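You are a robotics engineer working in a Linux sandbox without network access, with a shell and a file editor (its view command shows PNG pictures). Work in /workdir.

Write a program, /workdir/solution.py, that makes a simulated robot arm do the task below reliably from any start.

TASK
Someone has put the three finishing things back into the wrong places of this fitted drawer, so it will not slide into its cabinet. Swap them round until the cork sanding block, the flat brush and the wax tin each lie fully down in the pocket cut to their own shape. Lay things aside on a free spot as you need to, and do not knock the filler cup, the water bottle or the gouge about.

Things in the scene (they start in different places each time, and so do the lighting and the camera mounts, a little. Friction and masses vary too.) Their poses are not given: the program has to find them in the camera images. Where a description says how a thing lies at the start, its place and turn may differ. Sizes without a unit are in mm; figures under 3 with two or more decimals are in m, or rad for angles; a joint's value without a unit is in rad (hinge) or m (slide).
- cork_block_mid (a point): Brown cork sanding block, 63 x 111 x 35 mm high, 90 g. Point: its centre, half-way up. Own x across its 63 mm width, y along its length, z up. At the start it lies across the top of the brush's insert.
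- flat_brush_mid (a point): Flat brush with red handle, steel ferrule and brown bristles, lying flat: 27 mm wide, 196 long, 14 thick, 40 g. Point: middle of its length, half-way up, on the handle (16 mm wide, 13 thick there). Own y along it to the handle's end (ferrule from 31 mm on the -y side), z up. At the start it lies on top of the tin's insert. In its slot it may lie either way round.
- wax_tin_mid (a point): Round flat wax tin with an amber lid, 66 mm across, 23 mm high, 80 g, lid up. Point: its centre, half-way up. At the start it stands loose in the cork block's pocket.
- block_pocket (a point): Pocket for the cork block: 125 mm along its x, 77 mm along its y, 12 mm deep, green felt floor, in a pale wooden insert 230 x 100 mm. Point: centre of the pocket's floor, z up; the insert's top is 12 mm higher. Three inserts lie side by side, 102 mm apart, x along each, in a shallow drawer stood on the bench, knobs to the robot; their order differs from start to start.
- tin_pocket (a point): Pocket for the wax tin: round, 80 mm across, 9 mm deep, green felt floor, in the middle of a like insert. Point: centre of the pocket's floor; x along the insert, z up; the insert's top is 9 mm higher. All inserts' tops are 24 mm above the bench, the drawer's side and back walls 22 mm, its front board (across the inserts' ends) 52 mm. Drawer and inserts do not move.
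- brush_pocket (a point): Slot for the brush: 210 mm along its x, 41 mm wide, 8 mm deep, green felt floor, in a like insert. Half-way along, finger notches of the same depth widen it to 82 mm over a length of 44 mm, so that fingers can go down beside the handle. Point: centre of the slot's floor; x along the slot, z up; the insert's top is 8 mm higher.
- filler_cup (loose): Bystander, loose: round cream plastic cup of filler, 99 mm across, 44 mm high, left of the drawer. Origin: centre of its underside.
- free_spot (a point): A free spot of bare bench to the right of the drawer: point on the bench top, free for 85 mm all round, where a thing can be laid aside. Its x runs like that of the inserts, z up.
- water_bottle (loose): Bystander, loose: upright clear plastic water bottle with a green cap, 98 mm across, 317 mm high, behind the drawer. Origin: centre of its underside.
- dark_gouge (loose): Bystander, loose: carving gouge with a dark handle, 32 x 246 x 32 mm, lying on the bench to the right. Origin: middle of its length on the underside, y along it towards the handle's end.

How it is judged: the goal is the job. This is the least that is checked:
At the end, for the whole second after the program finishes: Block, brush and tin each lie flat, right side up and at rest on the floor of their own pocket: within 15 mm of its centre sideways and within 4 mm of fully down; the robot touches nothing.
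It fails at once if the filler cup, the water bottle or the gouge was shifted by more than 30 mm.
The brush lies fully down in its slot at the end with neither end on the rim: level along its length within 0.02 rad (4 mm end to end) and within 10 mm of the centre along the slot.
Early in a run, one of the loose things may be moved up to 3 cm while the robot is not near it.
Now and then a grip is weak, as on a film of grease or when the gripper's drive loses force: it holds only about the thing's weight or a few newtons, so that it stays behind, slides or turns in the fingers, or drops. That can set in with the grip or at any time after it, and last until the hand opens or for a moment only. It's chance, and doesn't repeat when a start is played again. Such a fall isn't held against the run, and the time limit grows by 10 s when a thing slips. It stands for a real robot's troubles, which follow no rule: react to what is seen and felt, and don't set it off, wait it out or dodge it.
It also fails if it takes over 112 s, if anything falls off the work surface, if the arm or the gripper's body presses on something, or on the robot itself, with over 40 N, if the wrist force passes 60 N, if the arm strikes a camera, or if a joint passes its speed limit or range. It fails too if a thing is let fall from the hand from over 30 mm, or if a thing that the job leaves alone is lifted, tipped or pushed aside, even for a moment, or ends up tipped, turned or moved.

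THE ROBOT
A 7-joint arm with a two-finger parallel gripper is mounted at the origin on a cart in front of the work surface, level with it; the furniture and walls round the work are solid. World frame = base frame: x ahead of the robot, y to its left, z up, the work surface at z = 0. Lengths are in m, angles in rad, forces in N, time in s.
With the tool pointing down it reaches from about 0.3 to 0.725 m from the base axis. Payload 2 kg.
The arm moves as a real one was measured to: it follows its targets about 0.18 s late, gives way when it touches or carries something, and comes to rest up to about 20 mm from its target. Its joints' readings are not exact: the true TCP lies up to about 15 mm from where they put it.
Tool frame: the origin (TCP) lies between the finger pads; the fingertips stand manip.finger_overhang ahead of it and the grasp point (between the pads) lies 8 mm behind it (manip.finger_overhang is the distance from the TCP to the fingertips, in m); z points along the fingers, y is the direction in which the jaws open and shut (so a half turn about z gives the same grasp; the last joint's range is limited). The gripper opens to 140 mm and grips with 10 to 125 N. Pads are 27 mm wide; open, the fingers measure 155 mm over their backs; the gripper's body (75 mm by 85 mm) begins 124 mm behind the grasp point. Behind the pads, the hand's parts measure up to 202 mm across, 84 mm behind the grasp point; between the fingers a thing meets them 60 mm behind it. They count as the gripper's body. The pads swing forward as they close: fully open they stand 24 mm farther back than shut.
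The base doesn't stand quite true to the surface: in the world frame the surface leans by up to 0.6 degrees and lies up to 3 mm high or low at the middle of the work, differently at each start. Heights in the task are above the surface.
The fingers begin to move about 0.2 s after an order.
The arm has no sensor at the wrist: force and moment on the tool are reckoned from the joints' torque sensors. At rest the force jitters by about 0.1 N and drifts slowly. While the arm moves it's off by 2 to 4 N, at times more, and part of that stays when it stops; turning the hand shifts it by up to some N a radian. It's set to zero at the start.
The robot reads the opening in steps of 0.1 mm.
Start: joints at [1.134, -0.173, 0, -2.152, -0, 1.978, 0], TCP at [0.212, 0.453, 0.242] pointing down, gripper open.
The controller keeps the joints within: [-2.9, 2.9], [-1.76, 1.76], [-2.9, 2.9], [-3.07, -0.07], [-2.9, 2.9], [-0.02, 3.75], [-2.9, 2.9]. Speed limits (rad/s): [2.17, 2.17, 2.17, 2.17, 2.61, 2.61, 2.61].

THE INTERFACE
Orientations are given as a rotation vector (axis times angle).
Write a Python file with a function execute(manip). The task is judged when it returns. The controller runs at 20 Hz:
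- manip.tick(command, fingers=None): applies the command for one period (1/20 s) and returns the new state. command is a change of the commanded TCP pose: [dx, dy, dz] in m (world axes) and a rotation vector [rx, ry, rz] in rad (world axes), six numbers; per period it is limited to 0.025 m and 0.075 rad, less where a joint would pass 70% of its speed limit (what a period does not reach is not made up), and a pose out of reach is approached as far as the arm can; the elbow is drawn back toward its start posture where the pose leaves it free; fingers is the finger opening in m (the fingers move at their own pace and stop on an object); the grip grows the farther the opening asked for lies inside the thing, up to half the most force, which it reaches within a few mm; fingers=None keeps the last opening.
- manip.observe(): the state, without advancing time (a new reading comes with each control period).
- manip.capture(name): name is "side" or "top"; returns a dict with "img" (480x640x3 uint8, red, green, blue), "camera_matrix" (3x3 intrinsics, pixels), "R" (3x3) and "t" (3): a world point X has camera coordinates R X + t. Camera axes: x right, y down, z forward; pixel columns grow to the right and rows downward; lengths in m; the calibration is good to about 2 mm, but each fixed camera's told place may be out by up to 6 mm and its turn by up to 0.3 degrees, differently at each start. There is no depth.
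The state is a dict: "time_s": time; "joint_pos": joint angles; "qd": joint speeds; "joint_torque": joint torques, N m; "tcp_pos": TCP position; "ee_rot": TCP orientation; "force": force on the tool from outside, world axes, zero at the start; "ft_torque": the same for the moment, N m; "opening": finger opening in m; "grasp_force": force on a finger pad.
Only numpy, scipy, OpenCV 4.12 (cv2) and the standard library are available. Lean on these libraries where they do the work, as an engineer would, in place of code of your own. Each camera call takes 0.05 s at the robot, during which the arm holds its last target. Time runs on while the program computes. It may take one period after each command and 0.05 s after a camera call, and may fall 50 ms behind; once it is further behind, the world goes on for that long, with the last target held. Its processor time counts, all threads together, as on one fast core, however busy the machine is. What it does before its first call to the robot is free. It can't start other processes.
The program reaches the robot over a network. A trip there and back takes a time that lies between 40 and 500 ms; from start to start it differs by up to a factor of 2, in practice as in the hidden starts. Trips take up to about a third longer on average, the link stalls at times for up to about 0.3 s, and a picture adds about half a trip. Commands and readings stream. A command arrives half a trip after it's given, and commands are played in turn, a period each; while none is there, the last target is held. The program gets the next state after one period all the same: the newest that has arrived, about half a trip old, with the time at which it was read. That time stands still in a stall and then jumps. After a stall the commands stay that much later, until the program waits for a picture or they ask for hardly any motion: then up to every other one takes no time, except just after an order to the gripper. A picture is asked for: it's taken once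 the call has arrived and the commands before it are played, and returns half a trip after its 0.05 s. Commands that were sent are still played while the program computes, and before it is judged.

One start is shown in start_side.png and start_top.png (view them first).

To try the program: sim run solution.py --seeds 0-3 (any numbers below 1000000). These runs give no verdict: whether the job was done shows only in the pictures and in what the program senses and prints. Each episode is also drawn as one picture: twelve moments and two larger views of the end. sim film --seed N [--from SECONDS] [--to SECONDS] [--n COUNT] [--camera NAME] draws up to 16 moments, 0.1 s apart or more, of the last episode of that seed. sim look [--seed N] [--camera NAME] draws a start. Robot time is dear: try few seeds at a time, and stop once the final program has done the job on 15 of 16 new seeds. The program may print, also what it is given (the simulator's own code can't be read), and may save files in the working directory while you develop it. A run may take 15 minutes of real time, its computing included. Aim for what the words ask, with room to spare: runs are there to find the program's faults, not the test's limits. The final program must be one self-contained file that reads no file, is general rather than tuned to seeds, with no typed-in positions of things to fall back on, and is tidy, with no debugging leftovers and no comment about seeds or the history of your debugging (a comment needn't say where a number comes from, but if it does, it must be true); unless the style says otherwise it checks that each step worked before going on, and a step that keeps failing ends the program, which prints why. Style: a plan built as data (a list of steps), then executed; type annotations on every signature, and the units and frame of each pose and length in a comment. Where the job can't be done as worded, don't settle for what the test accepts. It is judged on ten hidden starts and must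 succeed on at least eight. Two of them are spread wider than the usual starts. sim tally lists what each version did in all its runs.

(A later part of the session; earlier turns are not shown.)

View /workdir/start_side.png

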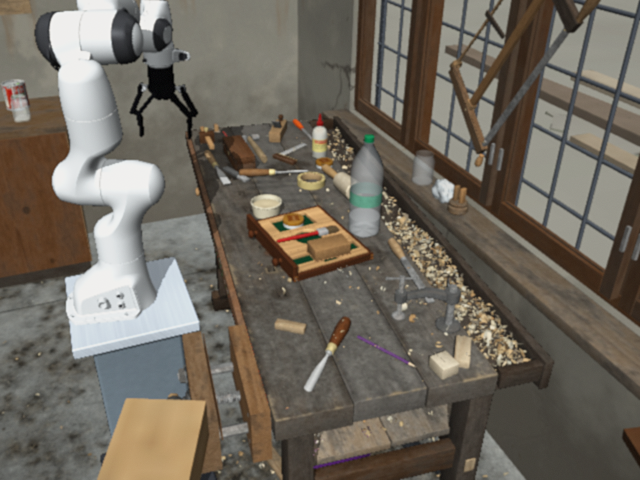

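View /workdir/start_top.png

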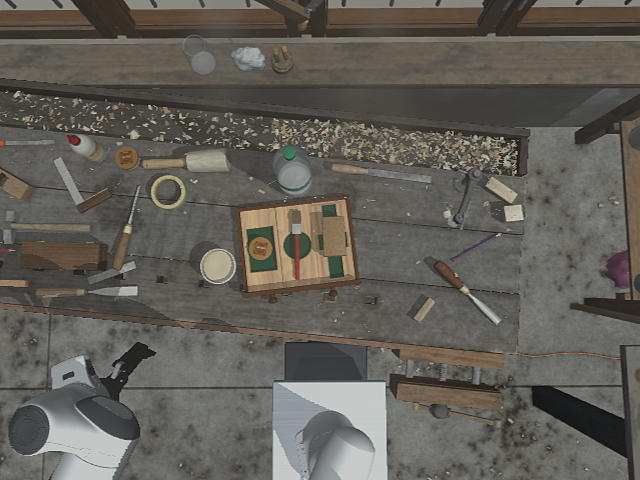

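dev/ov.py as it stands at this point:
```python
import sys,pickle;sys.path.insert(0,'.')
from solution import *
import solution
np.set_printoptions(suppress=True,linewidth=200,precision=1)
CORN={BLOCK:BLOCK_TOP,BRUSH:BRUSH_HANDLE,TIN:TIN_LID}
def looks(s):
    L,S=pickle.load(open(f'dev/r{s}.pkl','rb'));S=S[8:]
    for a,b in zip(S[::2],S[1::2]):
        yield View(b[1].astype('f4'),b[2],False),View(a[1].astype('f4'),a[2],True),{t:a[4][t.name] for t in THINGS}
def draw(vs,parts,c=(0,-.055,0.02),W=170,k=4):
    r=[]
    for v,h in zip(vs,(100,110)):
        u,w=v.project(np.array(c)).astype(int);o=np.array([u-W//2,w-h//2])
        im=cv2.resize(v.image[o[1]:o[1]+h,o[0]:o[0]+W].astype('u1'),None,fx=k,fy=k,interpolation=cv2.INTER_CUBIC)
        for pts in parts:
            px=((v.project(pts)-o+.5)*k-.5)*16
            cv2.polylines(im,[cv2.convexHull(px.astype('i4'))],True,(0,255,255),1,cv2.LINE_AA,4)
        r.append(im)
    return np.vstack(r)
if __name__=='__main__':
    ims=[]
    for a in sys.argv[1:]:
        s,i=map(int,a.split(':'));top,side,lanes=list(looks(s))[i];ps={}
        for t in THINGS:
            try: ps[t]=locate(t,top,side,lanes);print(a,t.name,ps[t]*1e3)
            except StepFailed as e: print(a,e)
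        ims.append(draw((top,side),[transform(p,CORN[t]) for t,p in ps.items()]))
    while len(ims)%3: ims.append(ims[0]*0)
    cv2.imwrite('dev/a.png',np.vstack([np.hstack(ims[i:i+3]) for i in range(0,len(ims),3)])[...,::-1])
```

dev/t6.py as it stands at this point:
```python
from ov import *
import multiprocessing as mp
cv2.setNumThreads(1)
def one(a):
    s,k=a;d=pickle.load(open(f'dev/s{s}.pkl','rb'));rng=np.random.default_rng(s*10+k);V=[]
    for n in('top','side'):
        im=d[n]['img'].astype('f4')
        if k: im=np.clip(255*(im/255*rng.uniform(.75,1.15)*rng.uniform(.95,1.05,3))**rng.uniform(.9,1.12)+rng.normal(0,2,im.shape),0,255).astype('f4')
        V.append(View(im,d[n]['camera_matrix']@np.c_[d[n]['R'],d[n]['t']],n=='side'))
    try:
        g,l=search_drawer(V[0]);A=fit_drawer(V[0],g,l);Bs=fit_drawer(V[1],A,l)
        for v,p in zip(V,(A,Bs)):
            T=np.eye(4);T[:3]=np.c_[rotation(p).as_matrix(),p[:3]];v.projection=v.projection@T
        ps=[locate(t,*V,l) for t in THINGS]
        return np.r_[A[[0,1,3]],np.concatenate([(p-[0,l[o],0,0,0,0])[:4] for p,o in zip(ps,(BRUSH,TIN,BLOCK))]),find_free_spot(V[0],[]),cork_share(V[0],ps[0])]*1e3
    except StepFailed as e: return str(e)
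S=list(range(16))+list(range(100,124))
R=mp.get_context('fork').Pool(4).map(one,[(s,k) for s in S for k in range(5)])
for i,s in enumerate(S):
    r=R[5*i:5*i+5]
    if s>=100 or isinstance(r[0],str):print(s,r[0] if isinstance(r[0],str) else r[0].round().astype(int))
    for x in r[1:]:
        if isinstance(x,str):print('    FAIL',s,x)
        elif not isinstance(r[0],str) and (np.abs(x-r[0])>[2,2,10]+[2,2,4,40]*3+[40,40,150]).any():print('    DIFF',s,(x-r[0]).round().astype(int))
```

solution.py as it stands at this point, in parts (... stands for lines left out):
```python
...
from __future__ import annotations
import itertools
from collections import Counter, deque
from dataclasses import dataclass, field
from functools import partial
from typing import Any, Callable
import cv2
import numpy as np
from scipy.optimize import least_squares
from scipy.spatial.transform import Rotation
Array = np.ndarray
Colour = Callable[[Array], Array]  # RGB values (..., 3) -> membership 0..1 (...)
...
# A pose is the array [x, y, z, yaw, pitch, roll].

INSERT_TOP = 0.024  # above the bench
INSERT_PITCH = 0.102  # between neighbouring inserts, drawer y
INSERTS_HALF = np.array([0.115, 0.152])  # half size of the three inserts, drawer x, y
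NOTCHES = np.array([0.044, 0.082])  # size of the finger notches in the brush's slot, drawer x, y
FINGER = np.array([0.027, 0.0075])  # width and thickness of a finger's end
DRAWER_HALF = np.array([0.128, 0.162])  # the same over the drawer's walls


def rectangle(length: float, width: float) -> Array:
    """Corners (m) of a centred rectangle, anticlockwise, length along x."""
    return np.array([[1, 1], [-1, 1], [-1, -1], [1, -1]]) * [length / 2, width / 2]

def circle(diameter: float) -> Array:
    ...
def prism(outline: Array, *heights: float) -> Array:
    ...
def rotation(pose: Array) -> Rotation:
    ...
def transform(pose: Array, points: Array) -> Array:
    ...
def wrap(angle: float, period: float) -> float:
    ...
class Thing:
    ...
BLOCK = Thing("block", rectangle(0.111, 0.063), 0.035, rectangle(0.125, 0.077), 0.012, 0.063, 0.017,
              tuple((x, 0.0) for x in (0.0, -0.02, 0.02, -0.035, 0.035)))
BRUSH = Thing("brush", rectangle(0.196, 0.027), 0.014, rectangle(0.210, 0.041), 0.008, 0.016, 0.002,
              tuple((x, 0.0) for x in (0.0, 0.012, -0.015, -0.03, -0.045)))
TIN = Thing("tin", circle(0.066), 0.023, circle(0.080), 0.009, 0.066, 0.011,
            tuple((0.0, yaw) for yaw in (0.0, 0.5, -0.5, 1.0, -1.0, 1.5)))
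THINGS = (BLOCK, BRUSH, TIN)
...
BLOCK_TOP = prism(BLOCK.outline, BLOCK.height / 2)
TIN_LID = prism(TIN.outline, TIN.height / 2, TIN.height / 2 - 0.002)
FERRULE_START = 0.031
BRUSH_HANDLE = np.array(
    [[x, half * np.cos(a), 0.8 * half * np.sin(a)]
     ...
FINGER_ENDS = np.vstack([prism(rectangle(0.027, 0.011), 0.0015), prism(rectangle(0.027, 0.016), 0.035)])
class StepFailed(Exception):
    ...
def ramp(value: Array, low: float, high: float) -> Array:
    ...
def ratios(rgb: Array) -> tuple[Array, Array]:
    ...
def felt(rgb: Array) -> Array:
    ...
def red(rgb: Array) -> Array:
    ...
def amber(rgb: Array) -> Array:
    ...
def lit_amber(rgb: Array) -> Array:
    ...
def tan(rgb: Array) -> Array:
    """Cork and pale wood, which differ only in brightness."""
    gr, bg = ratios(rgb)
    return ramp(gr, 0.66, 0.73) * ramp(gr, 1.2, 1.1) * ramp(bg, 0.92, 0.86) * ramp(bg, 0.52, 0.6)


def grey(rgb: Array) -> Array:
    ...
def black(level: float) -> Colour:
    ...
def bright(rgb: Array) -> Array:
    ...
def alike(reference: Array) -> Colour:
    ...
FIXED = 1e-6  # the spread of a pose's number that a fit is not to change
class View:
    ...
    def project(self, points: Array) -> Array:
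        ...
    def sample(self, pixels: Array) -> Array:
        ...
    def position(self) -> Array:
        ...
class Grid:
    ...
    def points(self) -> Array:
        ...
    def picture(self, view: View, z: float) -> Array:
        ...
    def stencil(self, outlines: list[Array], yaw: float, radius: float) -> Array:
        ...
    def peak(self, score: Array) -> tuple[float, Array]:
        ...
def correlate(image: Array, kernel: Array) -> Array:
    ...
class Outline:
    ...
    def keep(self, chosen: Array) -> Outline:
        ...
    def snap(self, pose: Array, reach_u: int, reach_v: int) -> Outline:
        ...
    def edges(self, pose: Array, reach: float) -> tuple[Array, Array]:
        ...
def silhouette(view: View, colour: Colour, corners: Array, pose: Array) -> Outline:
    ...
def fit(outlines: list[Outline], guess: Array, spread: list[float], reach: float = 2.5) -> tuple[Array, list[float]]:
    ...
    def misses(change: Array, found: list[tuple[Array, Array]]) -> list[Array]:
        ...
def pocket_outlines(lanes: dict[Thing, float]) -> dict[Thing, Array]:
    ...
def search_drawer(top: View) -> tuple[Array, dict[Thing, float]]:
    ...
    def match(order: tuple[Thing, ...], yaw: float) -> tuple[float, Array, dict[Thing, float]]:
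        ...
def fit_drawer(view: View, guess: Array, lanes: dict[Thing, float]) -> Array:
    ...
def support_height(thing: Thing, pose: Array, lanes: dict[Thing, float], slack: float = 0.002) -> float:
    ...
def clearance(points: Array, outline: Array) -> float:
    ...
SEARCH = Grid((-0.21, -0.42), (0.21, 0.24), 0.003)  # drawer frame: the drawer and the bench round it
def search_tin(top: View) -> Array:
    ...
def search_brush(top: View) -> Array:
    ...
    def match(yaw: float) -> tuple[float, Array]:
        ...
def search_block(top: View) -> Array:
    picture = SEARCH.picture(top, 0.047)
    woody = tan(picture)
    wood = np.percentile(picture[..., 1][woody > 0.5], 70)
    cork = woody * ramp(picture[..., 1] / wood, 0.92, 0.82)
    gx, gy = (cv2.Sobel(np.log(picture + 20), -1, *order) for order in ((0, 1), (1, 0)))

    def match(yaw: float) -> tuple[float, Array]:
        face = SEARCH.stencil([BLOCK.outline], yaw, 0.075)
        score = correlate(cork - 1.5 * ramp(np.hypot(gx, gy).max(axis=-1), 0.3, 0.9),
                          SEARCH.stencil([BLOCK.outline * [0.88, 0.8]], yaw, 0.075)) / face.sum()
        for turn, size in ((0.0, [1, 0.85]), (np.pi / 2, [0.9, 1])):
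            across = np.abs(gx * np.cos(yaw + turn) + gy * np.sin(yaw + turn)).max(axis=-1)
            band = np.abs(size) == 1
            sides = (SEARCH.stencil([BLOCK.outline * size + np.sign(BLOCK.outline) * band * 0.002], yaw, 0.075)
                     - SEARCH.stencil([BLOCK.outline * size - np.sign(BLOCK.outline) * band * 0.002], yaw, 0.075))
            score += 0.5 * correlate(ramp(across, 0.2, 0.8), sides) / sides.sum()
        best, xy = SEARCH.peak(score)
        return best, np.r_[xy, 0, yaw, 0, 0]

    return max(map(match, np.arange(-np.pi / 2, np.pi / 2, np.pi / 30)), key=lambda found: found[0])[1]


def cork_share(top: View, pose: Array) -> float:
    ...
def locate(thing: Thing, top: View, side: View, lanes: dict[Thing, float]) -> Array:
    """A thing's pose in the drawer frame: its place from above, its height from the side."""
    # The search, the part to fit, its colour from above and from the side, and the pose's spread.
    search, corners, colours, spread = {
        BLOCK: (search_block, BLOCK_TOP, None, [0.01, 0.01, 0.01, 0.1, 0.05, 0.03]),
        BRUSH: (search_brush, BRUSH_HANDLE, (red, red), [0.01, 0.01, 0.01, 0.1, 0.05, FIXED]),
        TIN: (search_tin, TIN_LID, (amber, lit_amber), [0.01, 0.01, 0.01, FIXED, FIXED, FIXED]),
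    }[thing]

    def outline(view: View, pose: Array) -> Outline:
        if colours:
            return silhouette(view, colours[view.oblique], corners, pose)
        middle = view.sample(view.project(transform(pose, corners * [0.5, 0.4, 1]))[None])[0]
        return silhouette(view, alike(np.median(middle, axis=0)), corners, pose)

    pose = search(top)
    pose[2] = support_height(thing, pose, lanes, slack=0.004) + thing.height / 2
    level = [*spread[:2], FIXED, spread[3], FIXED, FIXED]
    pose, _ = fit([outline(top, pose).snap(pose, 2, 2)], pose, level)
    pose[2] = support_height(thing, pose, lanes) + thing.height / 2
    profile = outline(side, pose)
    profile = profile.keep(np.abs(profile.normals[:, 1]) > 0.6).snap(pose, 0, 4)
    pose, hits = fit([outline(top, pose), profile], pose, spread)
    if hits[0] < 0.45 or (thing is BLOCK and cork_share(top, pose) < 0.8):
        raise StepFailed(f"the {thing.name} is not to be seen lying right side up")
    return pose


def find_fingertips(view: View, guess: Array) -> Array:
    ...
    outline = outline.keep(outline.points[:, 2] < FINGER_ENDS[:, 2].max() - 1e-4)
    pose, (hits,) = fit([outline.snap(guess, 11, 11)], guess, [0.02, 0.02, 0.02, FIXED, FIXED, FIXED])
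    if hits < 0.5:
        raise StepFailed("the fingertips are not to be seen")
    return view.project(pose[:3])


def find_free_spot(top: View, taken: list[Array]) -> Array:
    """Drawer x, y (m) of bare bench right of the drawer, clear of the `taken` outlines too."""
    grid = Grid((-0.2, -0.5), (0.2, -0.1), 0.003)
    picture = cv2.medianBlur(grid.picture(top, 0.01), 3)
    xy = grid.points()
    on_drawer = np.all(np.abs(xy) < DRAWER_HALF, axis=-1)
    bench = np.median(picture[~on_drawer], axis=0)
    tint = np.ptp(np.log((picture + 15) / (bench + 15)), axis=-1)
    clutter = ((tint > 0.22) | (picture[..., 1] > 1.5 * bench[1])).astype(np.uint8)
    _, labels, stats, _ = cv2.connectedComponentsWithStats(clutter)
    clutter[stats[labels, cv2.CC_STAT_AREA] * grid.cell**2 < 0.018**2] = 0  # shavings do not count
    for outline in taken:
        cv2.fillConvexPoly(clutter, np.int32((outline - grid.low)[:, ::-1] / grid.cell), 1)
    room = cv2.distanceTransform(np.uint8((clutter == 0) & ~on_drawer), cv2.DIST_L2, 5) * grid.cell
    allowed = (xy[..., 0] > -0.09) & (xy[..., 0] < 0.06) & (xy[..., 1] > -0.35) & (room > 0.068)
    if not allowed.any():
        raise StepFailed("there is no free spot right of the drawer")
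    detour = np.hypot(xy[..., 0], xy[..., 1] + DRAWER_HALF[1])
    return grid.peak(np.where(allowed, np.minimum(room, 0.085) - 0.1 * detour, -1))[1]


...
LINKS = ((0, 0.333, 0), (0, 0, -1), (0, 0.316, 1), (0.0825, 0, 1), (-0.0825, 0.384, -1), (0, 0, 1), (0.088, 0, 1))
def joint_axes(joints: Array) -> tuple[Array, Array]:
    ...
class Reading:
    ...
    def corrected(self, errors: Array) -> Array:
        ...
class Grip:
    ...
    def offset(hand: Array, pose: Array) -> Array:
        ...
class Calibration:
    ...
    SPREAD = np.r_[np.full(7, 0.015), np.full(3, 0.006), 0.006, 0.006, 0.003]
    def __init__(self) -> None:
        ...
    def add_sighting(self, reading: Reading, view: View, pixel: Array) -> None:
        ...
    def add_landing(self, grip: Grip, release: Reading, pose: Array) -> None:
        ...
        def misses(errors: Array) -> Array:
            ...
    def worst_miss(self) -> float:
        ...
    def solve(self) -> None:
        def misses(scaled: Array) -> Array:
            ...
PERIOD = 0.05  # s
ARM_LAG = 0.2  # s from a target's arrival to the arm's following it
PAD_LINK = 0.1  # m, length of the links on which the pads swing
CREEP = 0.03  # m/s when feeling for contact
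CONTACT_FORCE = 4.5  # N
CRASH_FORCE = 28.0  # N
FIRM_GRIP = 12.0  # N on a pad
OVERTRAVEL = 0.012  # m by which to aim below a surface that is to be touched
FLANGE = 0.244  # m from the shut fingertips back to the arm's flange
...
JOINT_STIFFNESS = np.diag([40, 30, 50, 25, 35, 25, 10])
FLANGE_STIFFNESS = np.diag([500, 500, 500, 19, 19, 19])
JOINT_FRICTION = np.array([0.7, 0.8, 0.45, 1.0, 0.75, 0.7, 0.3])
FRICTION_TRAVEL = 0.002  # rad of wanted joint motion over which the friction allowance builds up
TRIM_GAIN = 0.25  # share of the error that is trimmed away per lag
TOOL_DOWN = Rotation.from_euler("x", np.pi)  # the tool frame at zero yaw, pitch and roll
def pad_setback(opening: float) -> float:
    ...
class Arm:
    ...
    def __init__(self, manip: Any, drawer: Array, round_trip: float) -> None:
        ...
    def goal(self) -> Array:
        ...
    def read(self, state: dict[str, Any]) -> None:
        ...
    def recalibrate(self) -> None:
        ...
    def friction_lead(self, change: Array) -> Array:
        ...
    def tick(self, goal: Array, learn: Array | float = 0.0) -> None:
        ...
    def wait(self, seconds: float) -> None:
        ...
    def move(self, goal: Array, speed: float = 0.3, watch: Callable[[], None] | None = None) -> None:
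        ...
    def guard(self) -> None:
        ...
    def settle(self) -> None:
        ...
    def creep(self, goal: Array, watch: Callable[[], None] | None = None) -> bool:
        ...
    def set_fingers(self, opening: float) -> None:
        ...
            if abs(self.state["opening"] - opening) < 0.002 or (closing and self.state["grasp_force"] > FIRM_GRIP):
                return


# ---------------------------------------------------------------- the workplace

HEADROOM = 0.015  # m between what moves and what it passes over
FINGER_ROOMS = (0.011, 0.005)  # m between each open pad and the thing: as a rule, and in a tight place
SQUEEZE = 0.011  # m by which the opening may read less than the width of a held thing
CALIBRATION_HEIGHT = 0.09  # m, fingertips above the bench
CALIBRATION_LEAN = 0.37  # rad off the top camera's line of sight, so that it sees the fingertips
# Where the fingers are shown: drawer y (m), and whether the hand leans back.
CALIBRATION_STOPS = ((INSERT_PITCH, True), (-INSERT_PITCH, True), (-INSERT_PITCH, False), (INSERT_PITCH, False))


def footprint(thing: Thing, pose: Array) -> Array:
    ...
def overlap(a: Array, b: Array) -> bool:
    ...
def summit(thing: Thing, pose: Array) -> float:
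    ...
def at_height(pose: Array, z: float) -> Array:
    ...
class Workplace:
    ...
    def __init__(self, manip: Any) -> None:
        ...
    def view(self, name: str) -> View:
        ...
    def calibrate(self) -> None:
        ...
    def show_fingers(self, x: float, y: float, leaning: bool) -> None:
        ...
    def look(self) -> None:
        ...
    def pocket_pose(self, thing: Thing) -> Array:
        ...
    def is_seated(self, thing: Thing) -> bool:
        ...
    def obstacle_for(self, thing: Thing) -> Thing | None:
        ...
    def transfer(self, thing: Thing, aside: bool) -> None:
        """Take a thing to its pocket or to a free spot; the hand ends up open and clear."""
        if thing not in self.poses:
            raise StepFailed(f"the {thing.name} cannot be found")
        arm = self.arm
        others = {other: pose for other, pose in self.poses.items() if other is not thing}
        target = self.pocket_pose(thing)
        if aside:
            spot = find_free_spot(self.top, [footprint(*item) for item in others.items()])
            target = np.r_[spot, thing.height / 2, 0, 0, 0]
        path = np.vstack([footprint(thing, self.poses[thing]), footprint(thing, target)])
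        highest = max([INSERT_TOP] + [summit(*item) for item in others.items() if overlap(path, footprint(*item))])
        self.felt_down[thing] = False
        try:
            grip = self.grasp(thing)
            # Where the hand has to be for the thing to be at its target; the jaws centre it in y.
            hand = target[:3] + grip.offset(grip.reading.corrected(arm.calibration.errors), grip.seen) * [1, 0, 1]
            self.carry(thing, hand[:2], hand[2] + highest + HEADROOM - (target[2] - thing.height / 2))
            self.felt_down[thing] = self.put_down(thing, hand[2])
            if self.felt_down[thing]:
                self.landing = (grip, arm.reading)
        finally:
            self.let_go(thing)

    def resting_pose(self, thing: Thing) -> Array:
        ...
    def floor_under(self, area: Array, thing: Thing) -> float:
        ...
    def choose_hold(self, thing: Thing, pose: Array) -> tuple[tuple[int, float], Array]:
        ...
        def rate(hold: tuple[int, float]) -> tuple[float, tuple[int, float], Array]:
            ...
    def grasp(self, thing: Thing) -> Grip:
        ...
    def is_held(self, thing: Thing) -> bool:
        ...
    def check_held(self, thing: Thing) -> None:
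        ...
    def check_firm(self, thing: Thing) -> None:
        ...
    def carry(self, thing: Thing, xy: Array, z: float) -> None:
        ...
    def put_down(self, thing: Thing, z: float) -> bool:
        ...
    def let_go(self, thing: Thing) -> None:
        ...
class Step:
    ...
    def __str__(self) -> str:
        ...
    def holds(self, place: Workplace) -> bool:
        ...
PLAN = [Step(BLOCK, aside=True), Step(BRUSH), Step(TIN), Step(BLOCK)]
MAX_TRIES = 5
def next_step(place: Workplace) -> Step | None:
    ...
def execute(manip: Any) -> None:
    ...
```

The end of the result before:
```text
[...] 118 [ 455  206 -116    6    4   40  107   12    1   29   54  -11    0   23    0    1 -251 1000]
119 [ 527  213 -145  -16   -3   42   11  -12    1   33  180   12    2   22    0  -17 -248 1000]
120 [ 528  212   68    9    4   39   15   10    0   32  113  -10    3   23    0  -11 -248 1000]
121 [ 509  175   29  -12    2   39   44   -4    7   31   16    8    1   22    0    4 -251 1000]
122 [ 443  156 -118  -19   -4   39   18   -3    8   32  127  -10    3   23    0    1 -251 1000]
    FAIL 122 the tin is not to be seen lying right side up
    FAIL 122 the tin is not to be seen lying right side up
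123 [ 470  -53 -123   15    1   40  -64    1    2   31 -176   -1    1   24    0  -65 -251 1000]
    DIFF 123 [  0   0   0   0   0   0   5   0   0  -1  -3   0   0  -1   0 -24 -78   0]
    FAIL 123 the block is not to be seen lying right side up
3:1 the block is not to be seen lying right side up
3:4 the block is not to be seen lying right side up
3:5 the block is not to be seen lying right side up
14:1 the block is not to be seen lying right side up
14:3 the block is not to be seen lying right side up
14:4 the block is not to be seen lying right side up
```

```bash
cd /workdir; cat > dev/t7.py <<'E'
from ov import *
def load(s,k):
    d=pickle.load(open(f'dev/s{s}.pkl','rb'));rng=np.random.default_rng(s*10+k);V=[]
    for n in('top','side'):
        im=d[n]['img'].astype('f4')
        if k: im=np.clip(255*(im/255*rng.uniform(.75,1.15)*rng.uniform(.95,1.05,3))**rng.uniform(.9,1.12)+rng.normal(0,2,im.shape),0,255).astype('f4')
        V.append(View(im,d[n]['camera_matrix']@np.c_[d[n]['R'],d[n]['t']],n=='side'))
    g,l=search_drawer(V[0]);A=fit_drawer(V[0],g,l);Bs=fit_drawer(V[1],A,l)
    for v,p in zip(V,(A,Bs)):
        T=np.eye(4);T[:3]=np.c_[rotation(p).as_matrix(),p[:3]];v.projection=v.projection@T
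    return V,l
if __name__=='__main__':
  ims=[];seen=set()
  for s in(1,3,8,9,110,116,122,123):
    for k in range(5):
        V,l=load(s,k);p=search_block(V[0]);p[2]=.0415;c=V[0].sample(V[0].project(np.array([[[0,l[BRUSH],.059]]])))[0,0]
        try: q=locate(BLOCK,*V,l)
        except StepFailed: q=None
        print(s,k,(p-[0,l[BRUSH],0,0,0,0])[[0,1,3]]*1e3,None if q is None else (q-[0,l[BRUSH],0,0,0,0])[[0,1,3]]*1e3,c,np.array(ratios(c))*100)
        if (s in(110,122,123) and k==0) or (q is None and s not in seen and s in(1,8,110)):
            ims.append(draw(V,[transform(p if q is None else q,BLOCK_TOP),np.c_[rectangle(.111,.063)+find_free_spot(V[0],[]),np.zeros(4)]],c=(0,-.1,.02)))
            if k:seen.add(s)
  cv2.imwrite('dev/a.png',np.vstack([np.hstack(ims[i:i+3]) for i in(0,3)])[...,::-1])
E
python3 dev/t7.py
```

View /workdir/dev/a.png

```text
1 0 [ -15.    -3.  -104.7] [-15.5  -3.  -22.3] [145.2 118.3  88.1] [81.7 74.9]
1 1 [ 105.  -297.  -209.4] None [120.3 105.1  74.1] [87.6 71. ]
1 2 [-15.   0.  -0.] [-15.4  -3.  -23.6] [130.6  98.8  74.5] [76.  75.9]
1 3 [ 105.  -300.  -314.2] None [167.6 143.1 102.1] [85.5 71.7]
1 4 [ -15.    -3.  -104.7] [-15.6  -3.1 -20.8] [151.3 123.7  96.8] [82.  78.6]
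3 0 [   9.     3.  -104.7] [   6.6    2.8 -113.8] [151.  125.5  96. ] [83.3 76.9]
3 1 [   9.     3.  -104.7] [   6.8    2.7 -112.8] [156.9 136.2 105.3] [86.9 77.6]
3 2 [   9.     3.  -104.7] [   6.6    2.8 -113.7] [117.4  94.7  74.1] [81.  78.7]
3 3 [-117.    96.   104.7] None [138.3 121.9  84.3] [88.3 69.6]
3 4 [   9.     3.  -104.7] [   6.6    2.7 -112.6] [116.7  92.8  74.2] [79.9 80.3]
8 0 [  6.    0.  104.7] [ 5.   1.4 91.5] [177.3 140.8 104.5] [79.6 74.5]
8 1 [-165.   -96.  1466.1] None [158.9 134.4 100.3] [84.8 75. ]
8 2 [  6.    0.  104.7] [ 5.   1.5 92.3] [211.5 158.5 126.1] [75.2 79.8]
8 3 [-165.   -93.  1466.1] None [150.1 126.2  92.9] [84.3 74.1]
8 4 [  6.    0.  104.7] [ 5.   1.3 92. ] [194.6 154.3 116.7] [79.5 76. ]
9 0 [ 0.  3. -0.] [ 2.2  2.3 24.8] [161.7 134.2  99.4] [83.2 74.5]
9 1 [ -162.   -120.  -1570.8] [ -164.2  -121.5 -1555.8] [143.6 114.9  76. ] [80.3 66.7]
9 2 [ 0.  3. -0.] [ 2.2  2.3 24.8] [159.  141.  104.7] [88.8 74.6]
9 3 [ 0.  3. -0.] [ 2.3  2.3 24.9] [184.3 148.4 111.9] [80.7 75.7]
9 4 [ -162.     48.  -1570.8] [ -167.2    51.  -1548.8] [142.2 119.   80.5] [83.9 68.2]
110 0 [ 9.  9. -0.] [ 10.7  10.6 -34.9] [137.7 113.4  85.1] [82.6 75.5]
110 1 [  9.    6.  104.7] [ 9.5  3.6 99. ] [146.1 125.5  99.6] [86.1 79.6]
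110 2 [ 156.  -216.  1256.6] None [126.9 113.8  79.8] [89.8 70.7]
110 3 [ 156.  -216.  1256.6] None [115.1  90.1  65.5] [78.7 73.3]
110 4 [  9.    6.  104.7] [ 9.6  3.5 94.7] [101.7  87.2  67.1] [86.  77.6]
116 0 [ 6. -3. -0.] [ 6.  -3.7 26.5] [165.  136.  102.8] [82.7 75.9]
116 1 [  96.  -294.  -314.2] None [174.8 145.8 104.1] [83.6 71.7]
116 2 [ 6. -3. -0.] [ 6.  -3.7 26.4] [136.6 115.1  82.8] [84.5 72.4]
116 3 [ 6. -3. -0.] [ 6.2 -3.5 32.2] [142.9 115.2  82.3] [80.9 71.9]
116 4 [  96.  -294.  -314.2] None [173.7 147.2 104.5] [84.9 71.4]
122 0 [-18.  -3.  -0.] [-19.5  -3.7  17.8] [137.2 113.7  86.1] [83.1 76.2]
122 1 [-18.   -3.  104.7] [-19.4  -3.7  19.2] [151.7 120.6 101.7] [79.8 84.6]
122 2 [-18.   -3.  104.7] [-19.5  -3.7  17.8] [112.6  89.9  77.1] [80.2 86.1]
122 3 [-18.  -3.  -0.] [-19.5  -3.7  18.4] [105.   80.4  66.2] [77.  82.8]
122 4 [-18.  -3.  -0.] [-19.5  -3.7  17. ] [131.2 112.2  83.4] [85.8 74.8]
123 0 [  15.     0.  -104.7] [ 15.4   1.  -64.3] [153.4 124.3  95. ] [81.2 76.8]
123 1 [  15.     0.  -104.7] [ 15.4   1.  -65.3] [176.6 151.5 120.2] [86.  79.6]
123 2 [  15.     0.  -104.7] [ 15.4   1.  -62.7] [170.  142.1 114.3] [83.8 80.7]
123 3 [  15.     3.  -104.7] [ 15.1   0.9 -59.5] [143.7 109.2  83.5] [76.3 76.9]
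123 4 [-135.  195.   -0.] None [174.4 150.7 109.7] [86.6 73.1]
```

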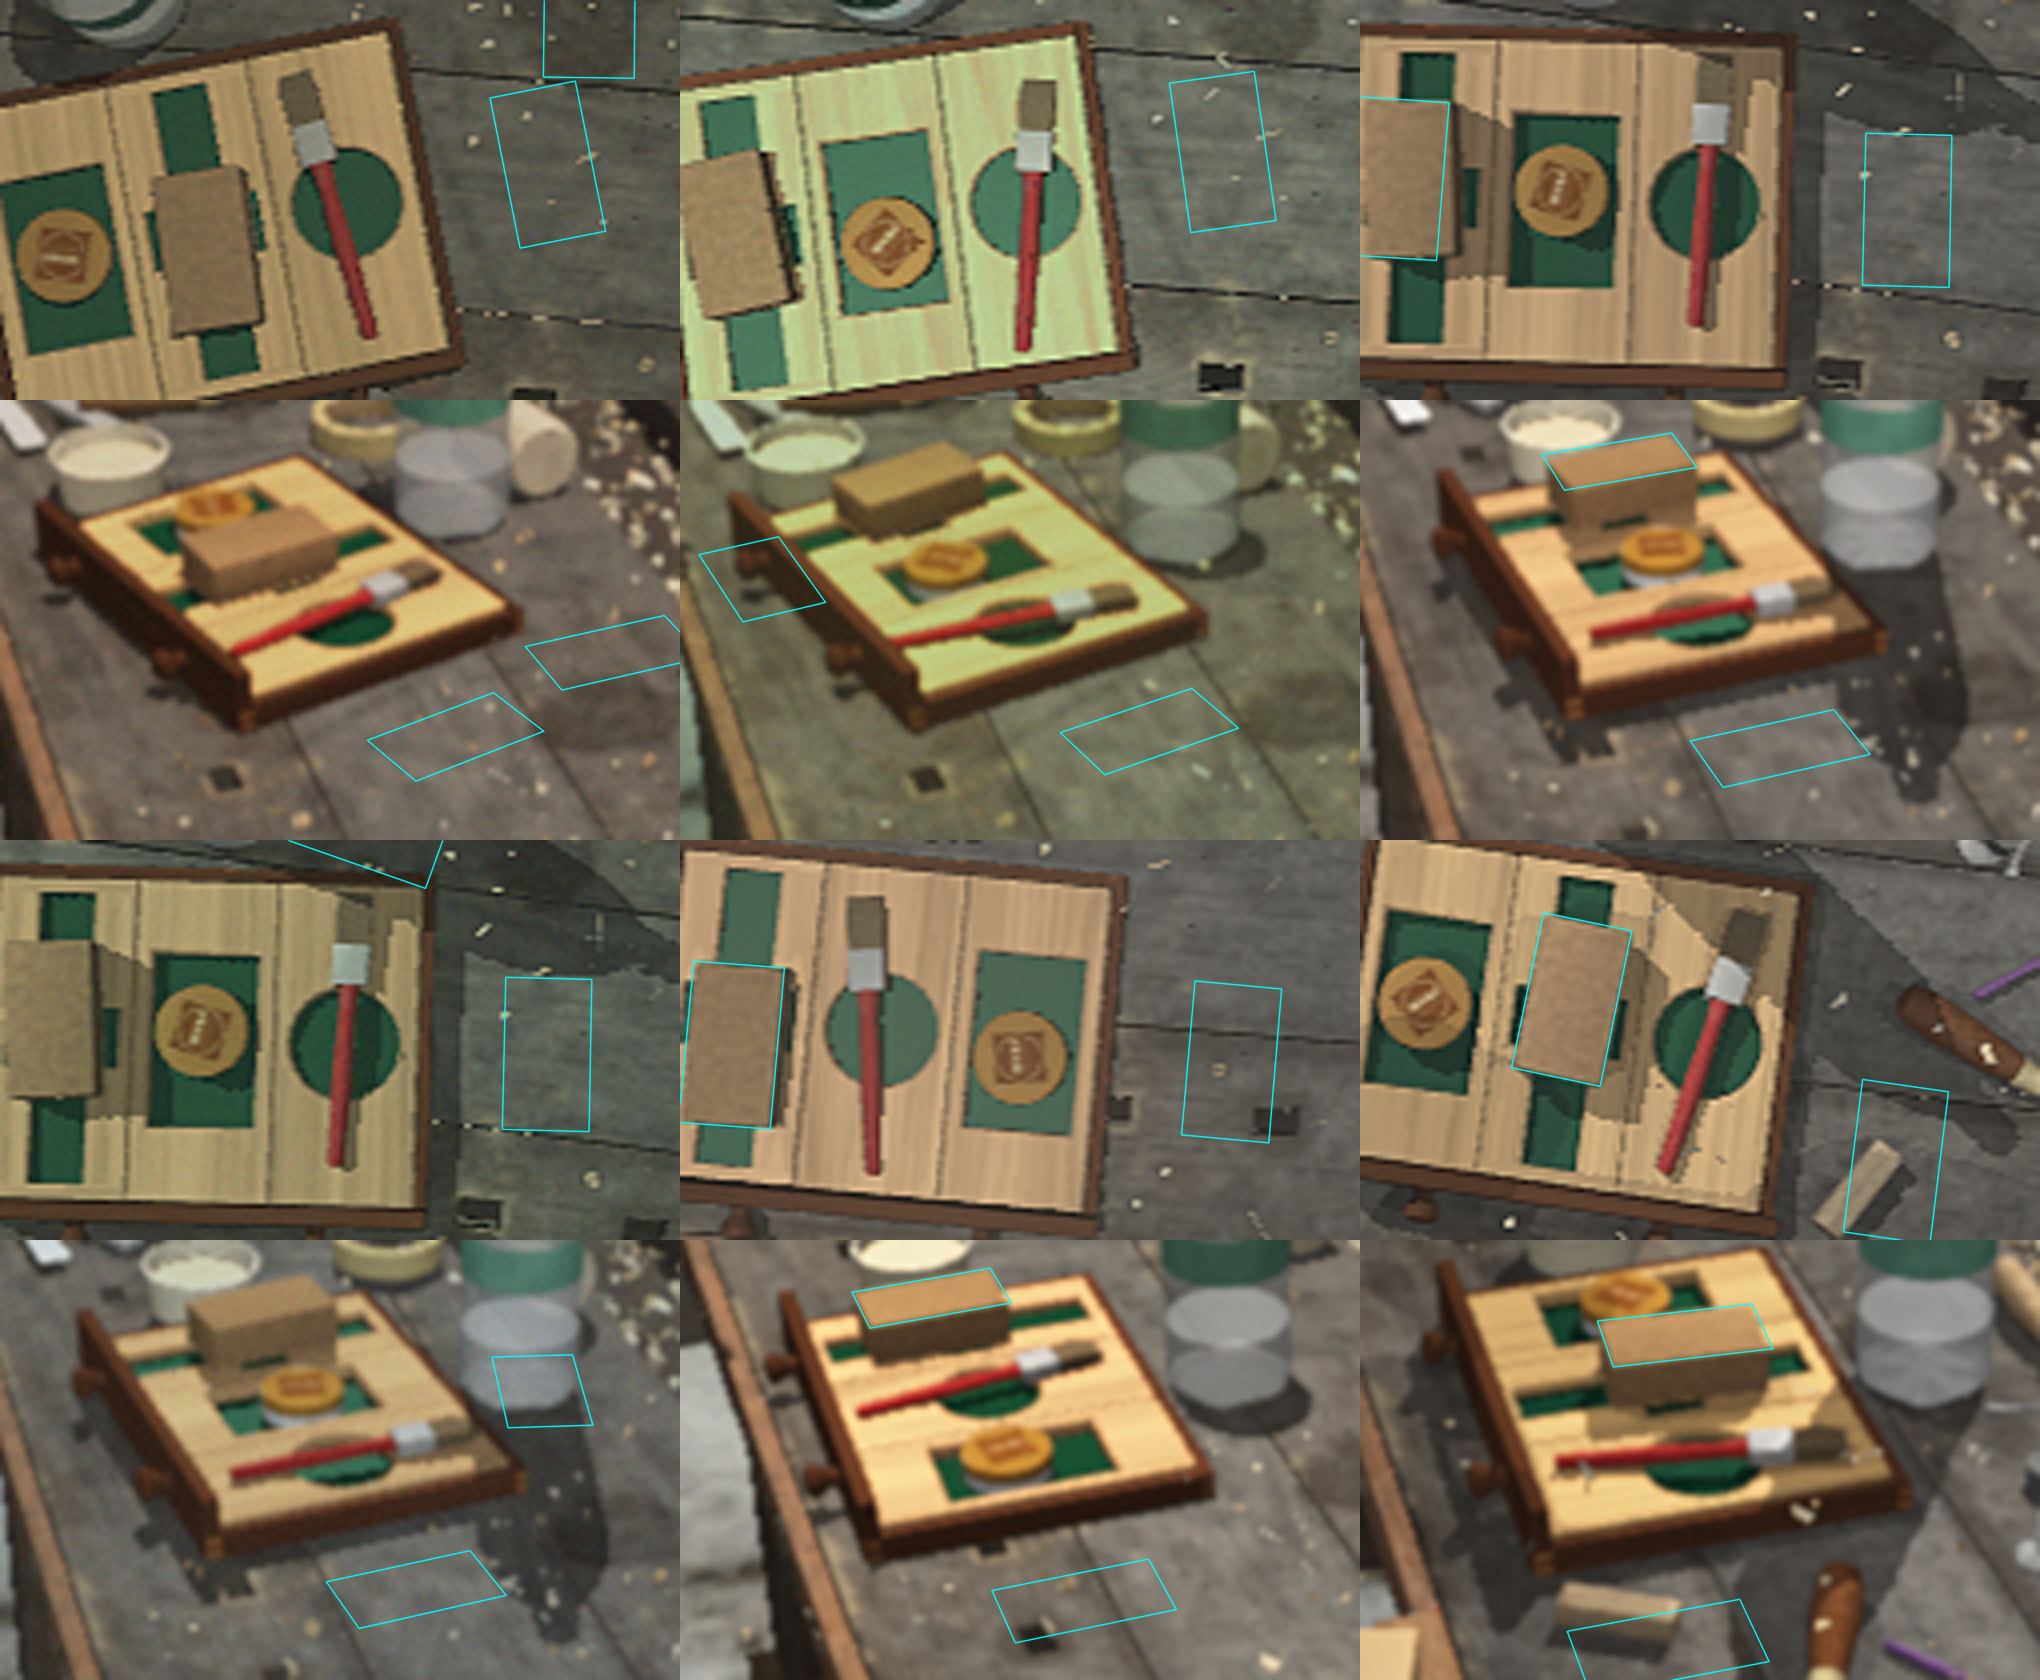

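```bash
cd /workdir; cat dev/ed.py - <<'E' | python3 -
R("ramp(bg, 0.92, 0.86) * ramp(bg, 0.52, 0.6)","ramp(bg, 0.87, 0.82) * ramp(bg, 0.52, 0.6)")
R('''    woody = tan(picture)
    wood = np.percentile(picture[..., 1][woody > 0.5], 70)
    cork = woody * ramp(picture[..., 1] / wood, 0.92, 0.82)
''','''    inserts = np.all(np.abs(SEARCH.points()) < INSERTS_HALF, axis=-1)
    shade = picture[..., 1] / np.percentile(picture[inserts, 1], 80)  # relative to lit wood
    cork = tan(picture) * ramp(shade, 0.92, 0.82) * ramp(shade, 0.2, 0.4)
''')
R('''    pose, _ = fit([outline(top, pose).snap(pose, 2, 2)], pose, level)
''','''    starts = [pose + [0, 0, 0, turn, 0, 0] for turn in ((0, -0.08, 0.08) if thing is BLOCK else (0,))]
    pose, _ = max((fit([outline(top, start).snap(start, 2, 2)], start, level) for start in starts), key=lambda f: f[1])
''')
B("def find_free_spot","\n\n# ------",'''def find_free_spot(top: View, thing: Thing, taken: list[Array]) -> Array:
    """Drawer x, y (m) of bare bench right of the drawer for a thing, clear of the `taken` outlines."""
    grid = Grid((-0.25, -0.5), (0.28, -0.1), 0.003)
    picture = cv2.medianBlur(grid.picture(top, 0.01), 3)
    xy = grid.points()
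    on_drawer = np.all(np.abs(xy) < DRAWER_HALF, axis=-1)
    bench = np.median(picture[~on_drawer], axis=0)
    tint = np.ptp(np.log((picture + 15) / (bench + 15)), axis=-1)
    clutter = np.uint8((tint > 0.15) | (picture[..., 1] > 1.4 * bench[1]))
    _, labels, stats, _ = cv2.connectedComponentsWithStats(clutter)
    clutter[stats[labels, cv2.CC_STAT_AREA] * grid.cell**2 < 0.02**2] = 0  # shavings do not count
    clutter[on_drawer] = 1
    for outline in taken:
        cv2.fillConvexPoly(clutter, np.int32((outline - grid.low)[:, ::-1] / grid.cell), 1)
    fingers = rectangle(FINGER[0], thing.width + 2 * (FINGER_ROOMS[0] + FINGER[1]))
    blocked = cv2.dilate(clutter, np.uint8(grid.stencil([thing.outline, fingers], 0, 0.11) > 0.5))
    margin = cv2.distanceTransform(1 - blocked, cv2.DIST_L2, 5) * grid.cell
    allowed = (xy[..., 0] > -0.1) & (xy[..., 0] < 0.15) & (xy[..., 1] > -0.36) & (margin > 0.003)
    if not allowed.any():
        raise StepFailed("there is no free spot right of the drawer")
    detour = np.hypot(xy[..., 0], xy[..., 1] + DRAWER_HALF[1])
    return grid.peak(np.where(allowed, np.minimum(margin, 0.03) - 0.1 * detour, -1))[1]
''')
R("find_free_spot(self.top, [","find_free_spot(self.top, thing, [")
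l="FINGER_ROOMS = (0.011, 0.005)  # m between each open pad and the thing: as a rule, and in a tight place\n"
R(l,"");R("DRAWER_HALF = ",l+"DRAWER_HALF = ")
W()
E
sed -i 's/find_free_spot(V\[0\],\[\])/find_free_spot(V[0],BLOCK,[])/; s/uniform(.95,1.05,3)/uniform(.97,1.03,3)/' dev/t6.py dev/t7.py
OMP_NUM_THREADS=1 python3 dev/t6.py
cat > dev/t8.py <<'E'
from t7 import *
ims=[]
for s,c in((110,.05),(123,-.15),(0,-.15),(108,-.15),(14,-.15),(107,-.15)):
    V,l=load(s,0);ims.append(draw(V,[transform(locate(BLOCK,*V,l),BLOCK_TOP),np.c_[rectangle(.111,.063)+find_free_spot(V[0],BLOCK,[]),np.zeros(4)]],c=(.03,c,.02)))
cv2.imwrite('dev/a.png',np.vstack([np.hstack(ims[i:i+3]) for i in(0,3)])[...,::-1])
E
python3 dev/t8.py
```

View /workdir/dev/a.png

```text
100 [ 482  129 -183    1    4   41  108   15   -2   33  147   15    2   25    0   -1 -248 1000]
101 [ 467  107   81  -23   -3   40   47    6    3   31    9   -1    4   22    0   -1 -245 1000]
102 [ 470  180  -80    5   -1   45  -80    4   -9   28   31  -18   -2   13    0   -1 -248 1000]
    DIFF 102 [ 0  0  0  0  0 -1 -1  0  0 -1 -1  0  1 -8  0  0  0  0]
    DIFF 102 [ 0  0  0  0  0 -1  0  0  0  0  0  0  1 -8  0  0  0  0]
    DIFF 102 [ 0  0  0  0  0  0  2  0  0  0 -1  0 -2 11  0  0  0  0]
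103 [ 506  104  144   22    3   42 -102   11   -3   32  -40  -17   -4   22    0   -1 -245 1000]
104 [ 446  103   46   -5   -3   41   82   -6   -2   31  152   25    3   19    0   -1 -245 1000]
105 [ 500  150  -96  -20   -4   42  -92    8  -11   29 -100   18   -2   22    0   -1 -245 1000]
106 [ 442  103  -17   -5    1   40  -96   -7   -2   32 -169  -25    1   20    0   -1 -248 1000]
107 [ 487   75   92  -10   -4   41  -52   12    1   31   98   19    3   23    0   -1 -245 1000]
108 [ 515   69  -60    9    4   41   29  -11    8   31  111    7    3   23    0   -1 -245 1000]
109 [ 478  185  -65  -18    0   42   16  -10    2   33  134  -21   -2   23    0   -1 -245 1000]
110 [ 496  199    1    9    4   41   98   11    0   32  -33    6    0   24    0   -1 -245 1000]
111 [ 499   73 -169  -10    0   40  -77    3    1   32 -200   23    2   24    0   -1 -245 1000]
    DIFF 111 [  0   0   1   0   0   1  -2   0   0   0  -1   0   1  -6   0   0   0 -13]
112 [ 546  186 -192   23    3   40  -22   -8    5   33 -182   -1    0   23    0  -13 -242 1000]
113 [ 535  158 -123    2   -4   40  -74   -6   -1   32  -38  -21    4   22    0   -1 -245 1000]
114 [ 527  178  -45   -6    2   40   77  -11    1   33 -101  -10   -4   26    0   -1 -245 1000]
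115 [ 465   91   87   12   -2   41  -56    3    9   33  189   -7    2   23    0   -1 -245 1000]
116 [ 541  123  177    6   -4   39   31   -8    7   31 -200   -8    4   22    0   -1 -245 1000]
117 [ 466  149  -71   -6   -2   39  -37   -5   -5   34  139   16   -3   20    0   17 -242 1000]
118 [ 455  206 -116    6    4   40  107   12    1   29   54  -11    0   23    0   -1 -245 1000]
119 [ 527  213 -145  -16   -3   42   11  -12    1   33  180   12    2   22    0   -1 -245 1000]
120 [ 528  212   68    9    4   39   12   10    0   32  113  -10    3   23    0   -1 -245 1000]
121 [ 509  175   29  -12    2   39   44   -4    7   31   16    8    1   22    0   -1 -248 1000]
122 [ 443  156 -118  -19   -4   39   17   -3    8   32  127  -10    3   23    0   -1 -248 1000]
123 [ 470  -53 -123   15    1   40  -61    1    2   31 -176   -1    1   24    0  -97 -329 1000]
```

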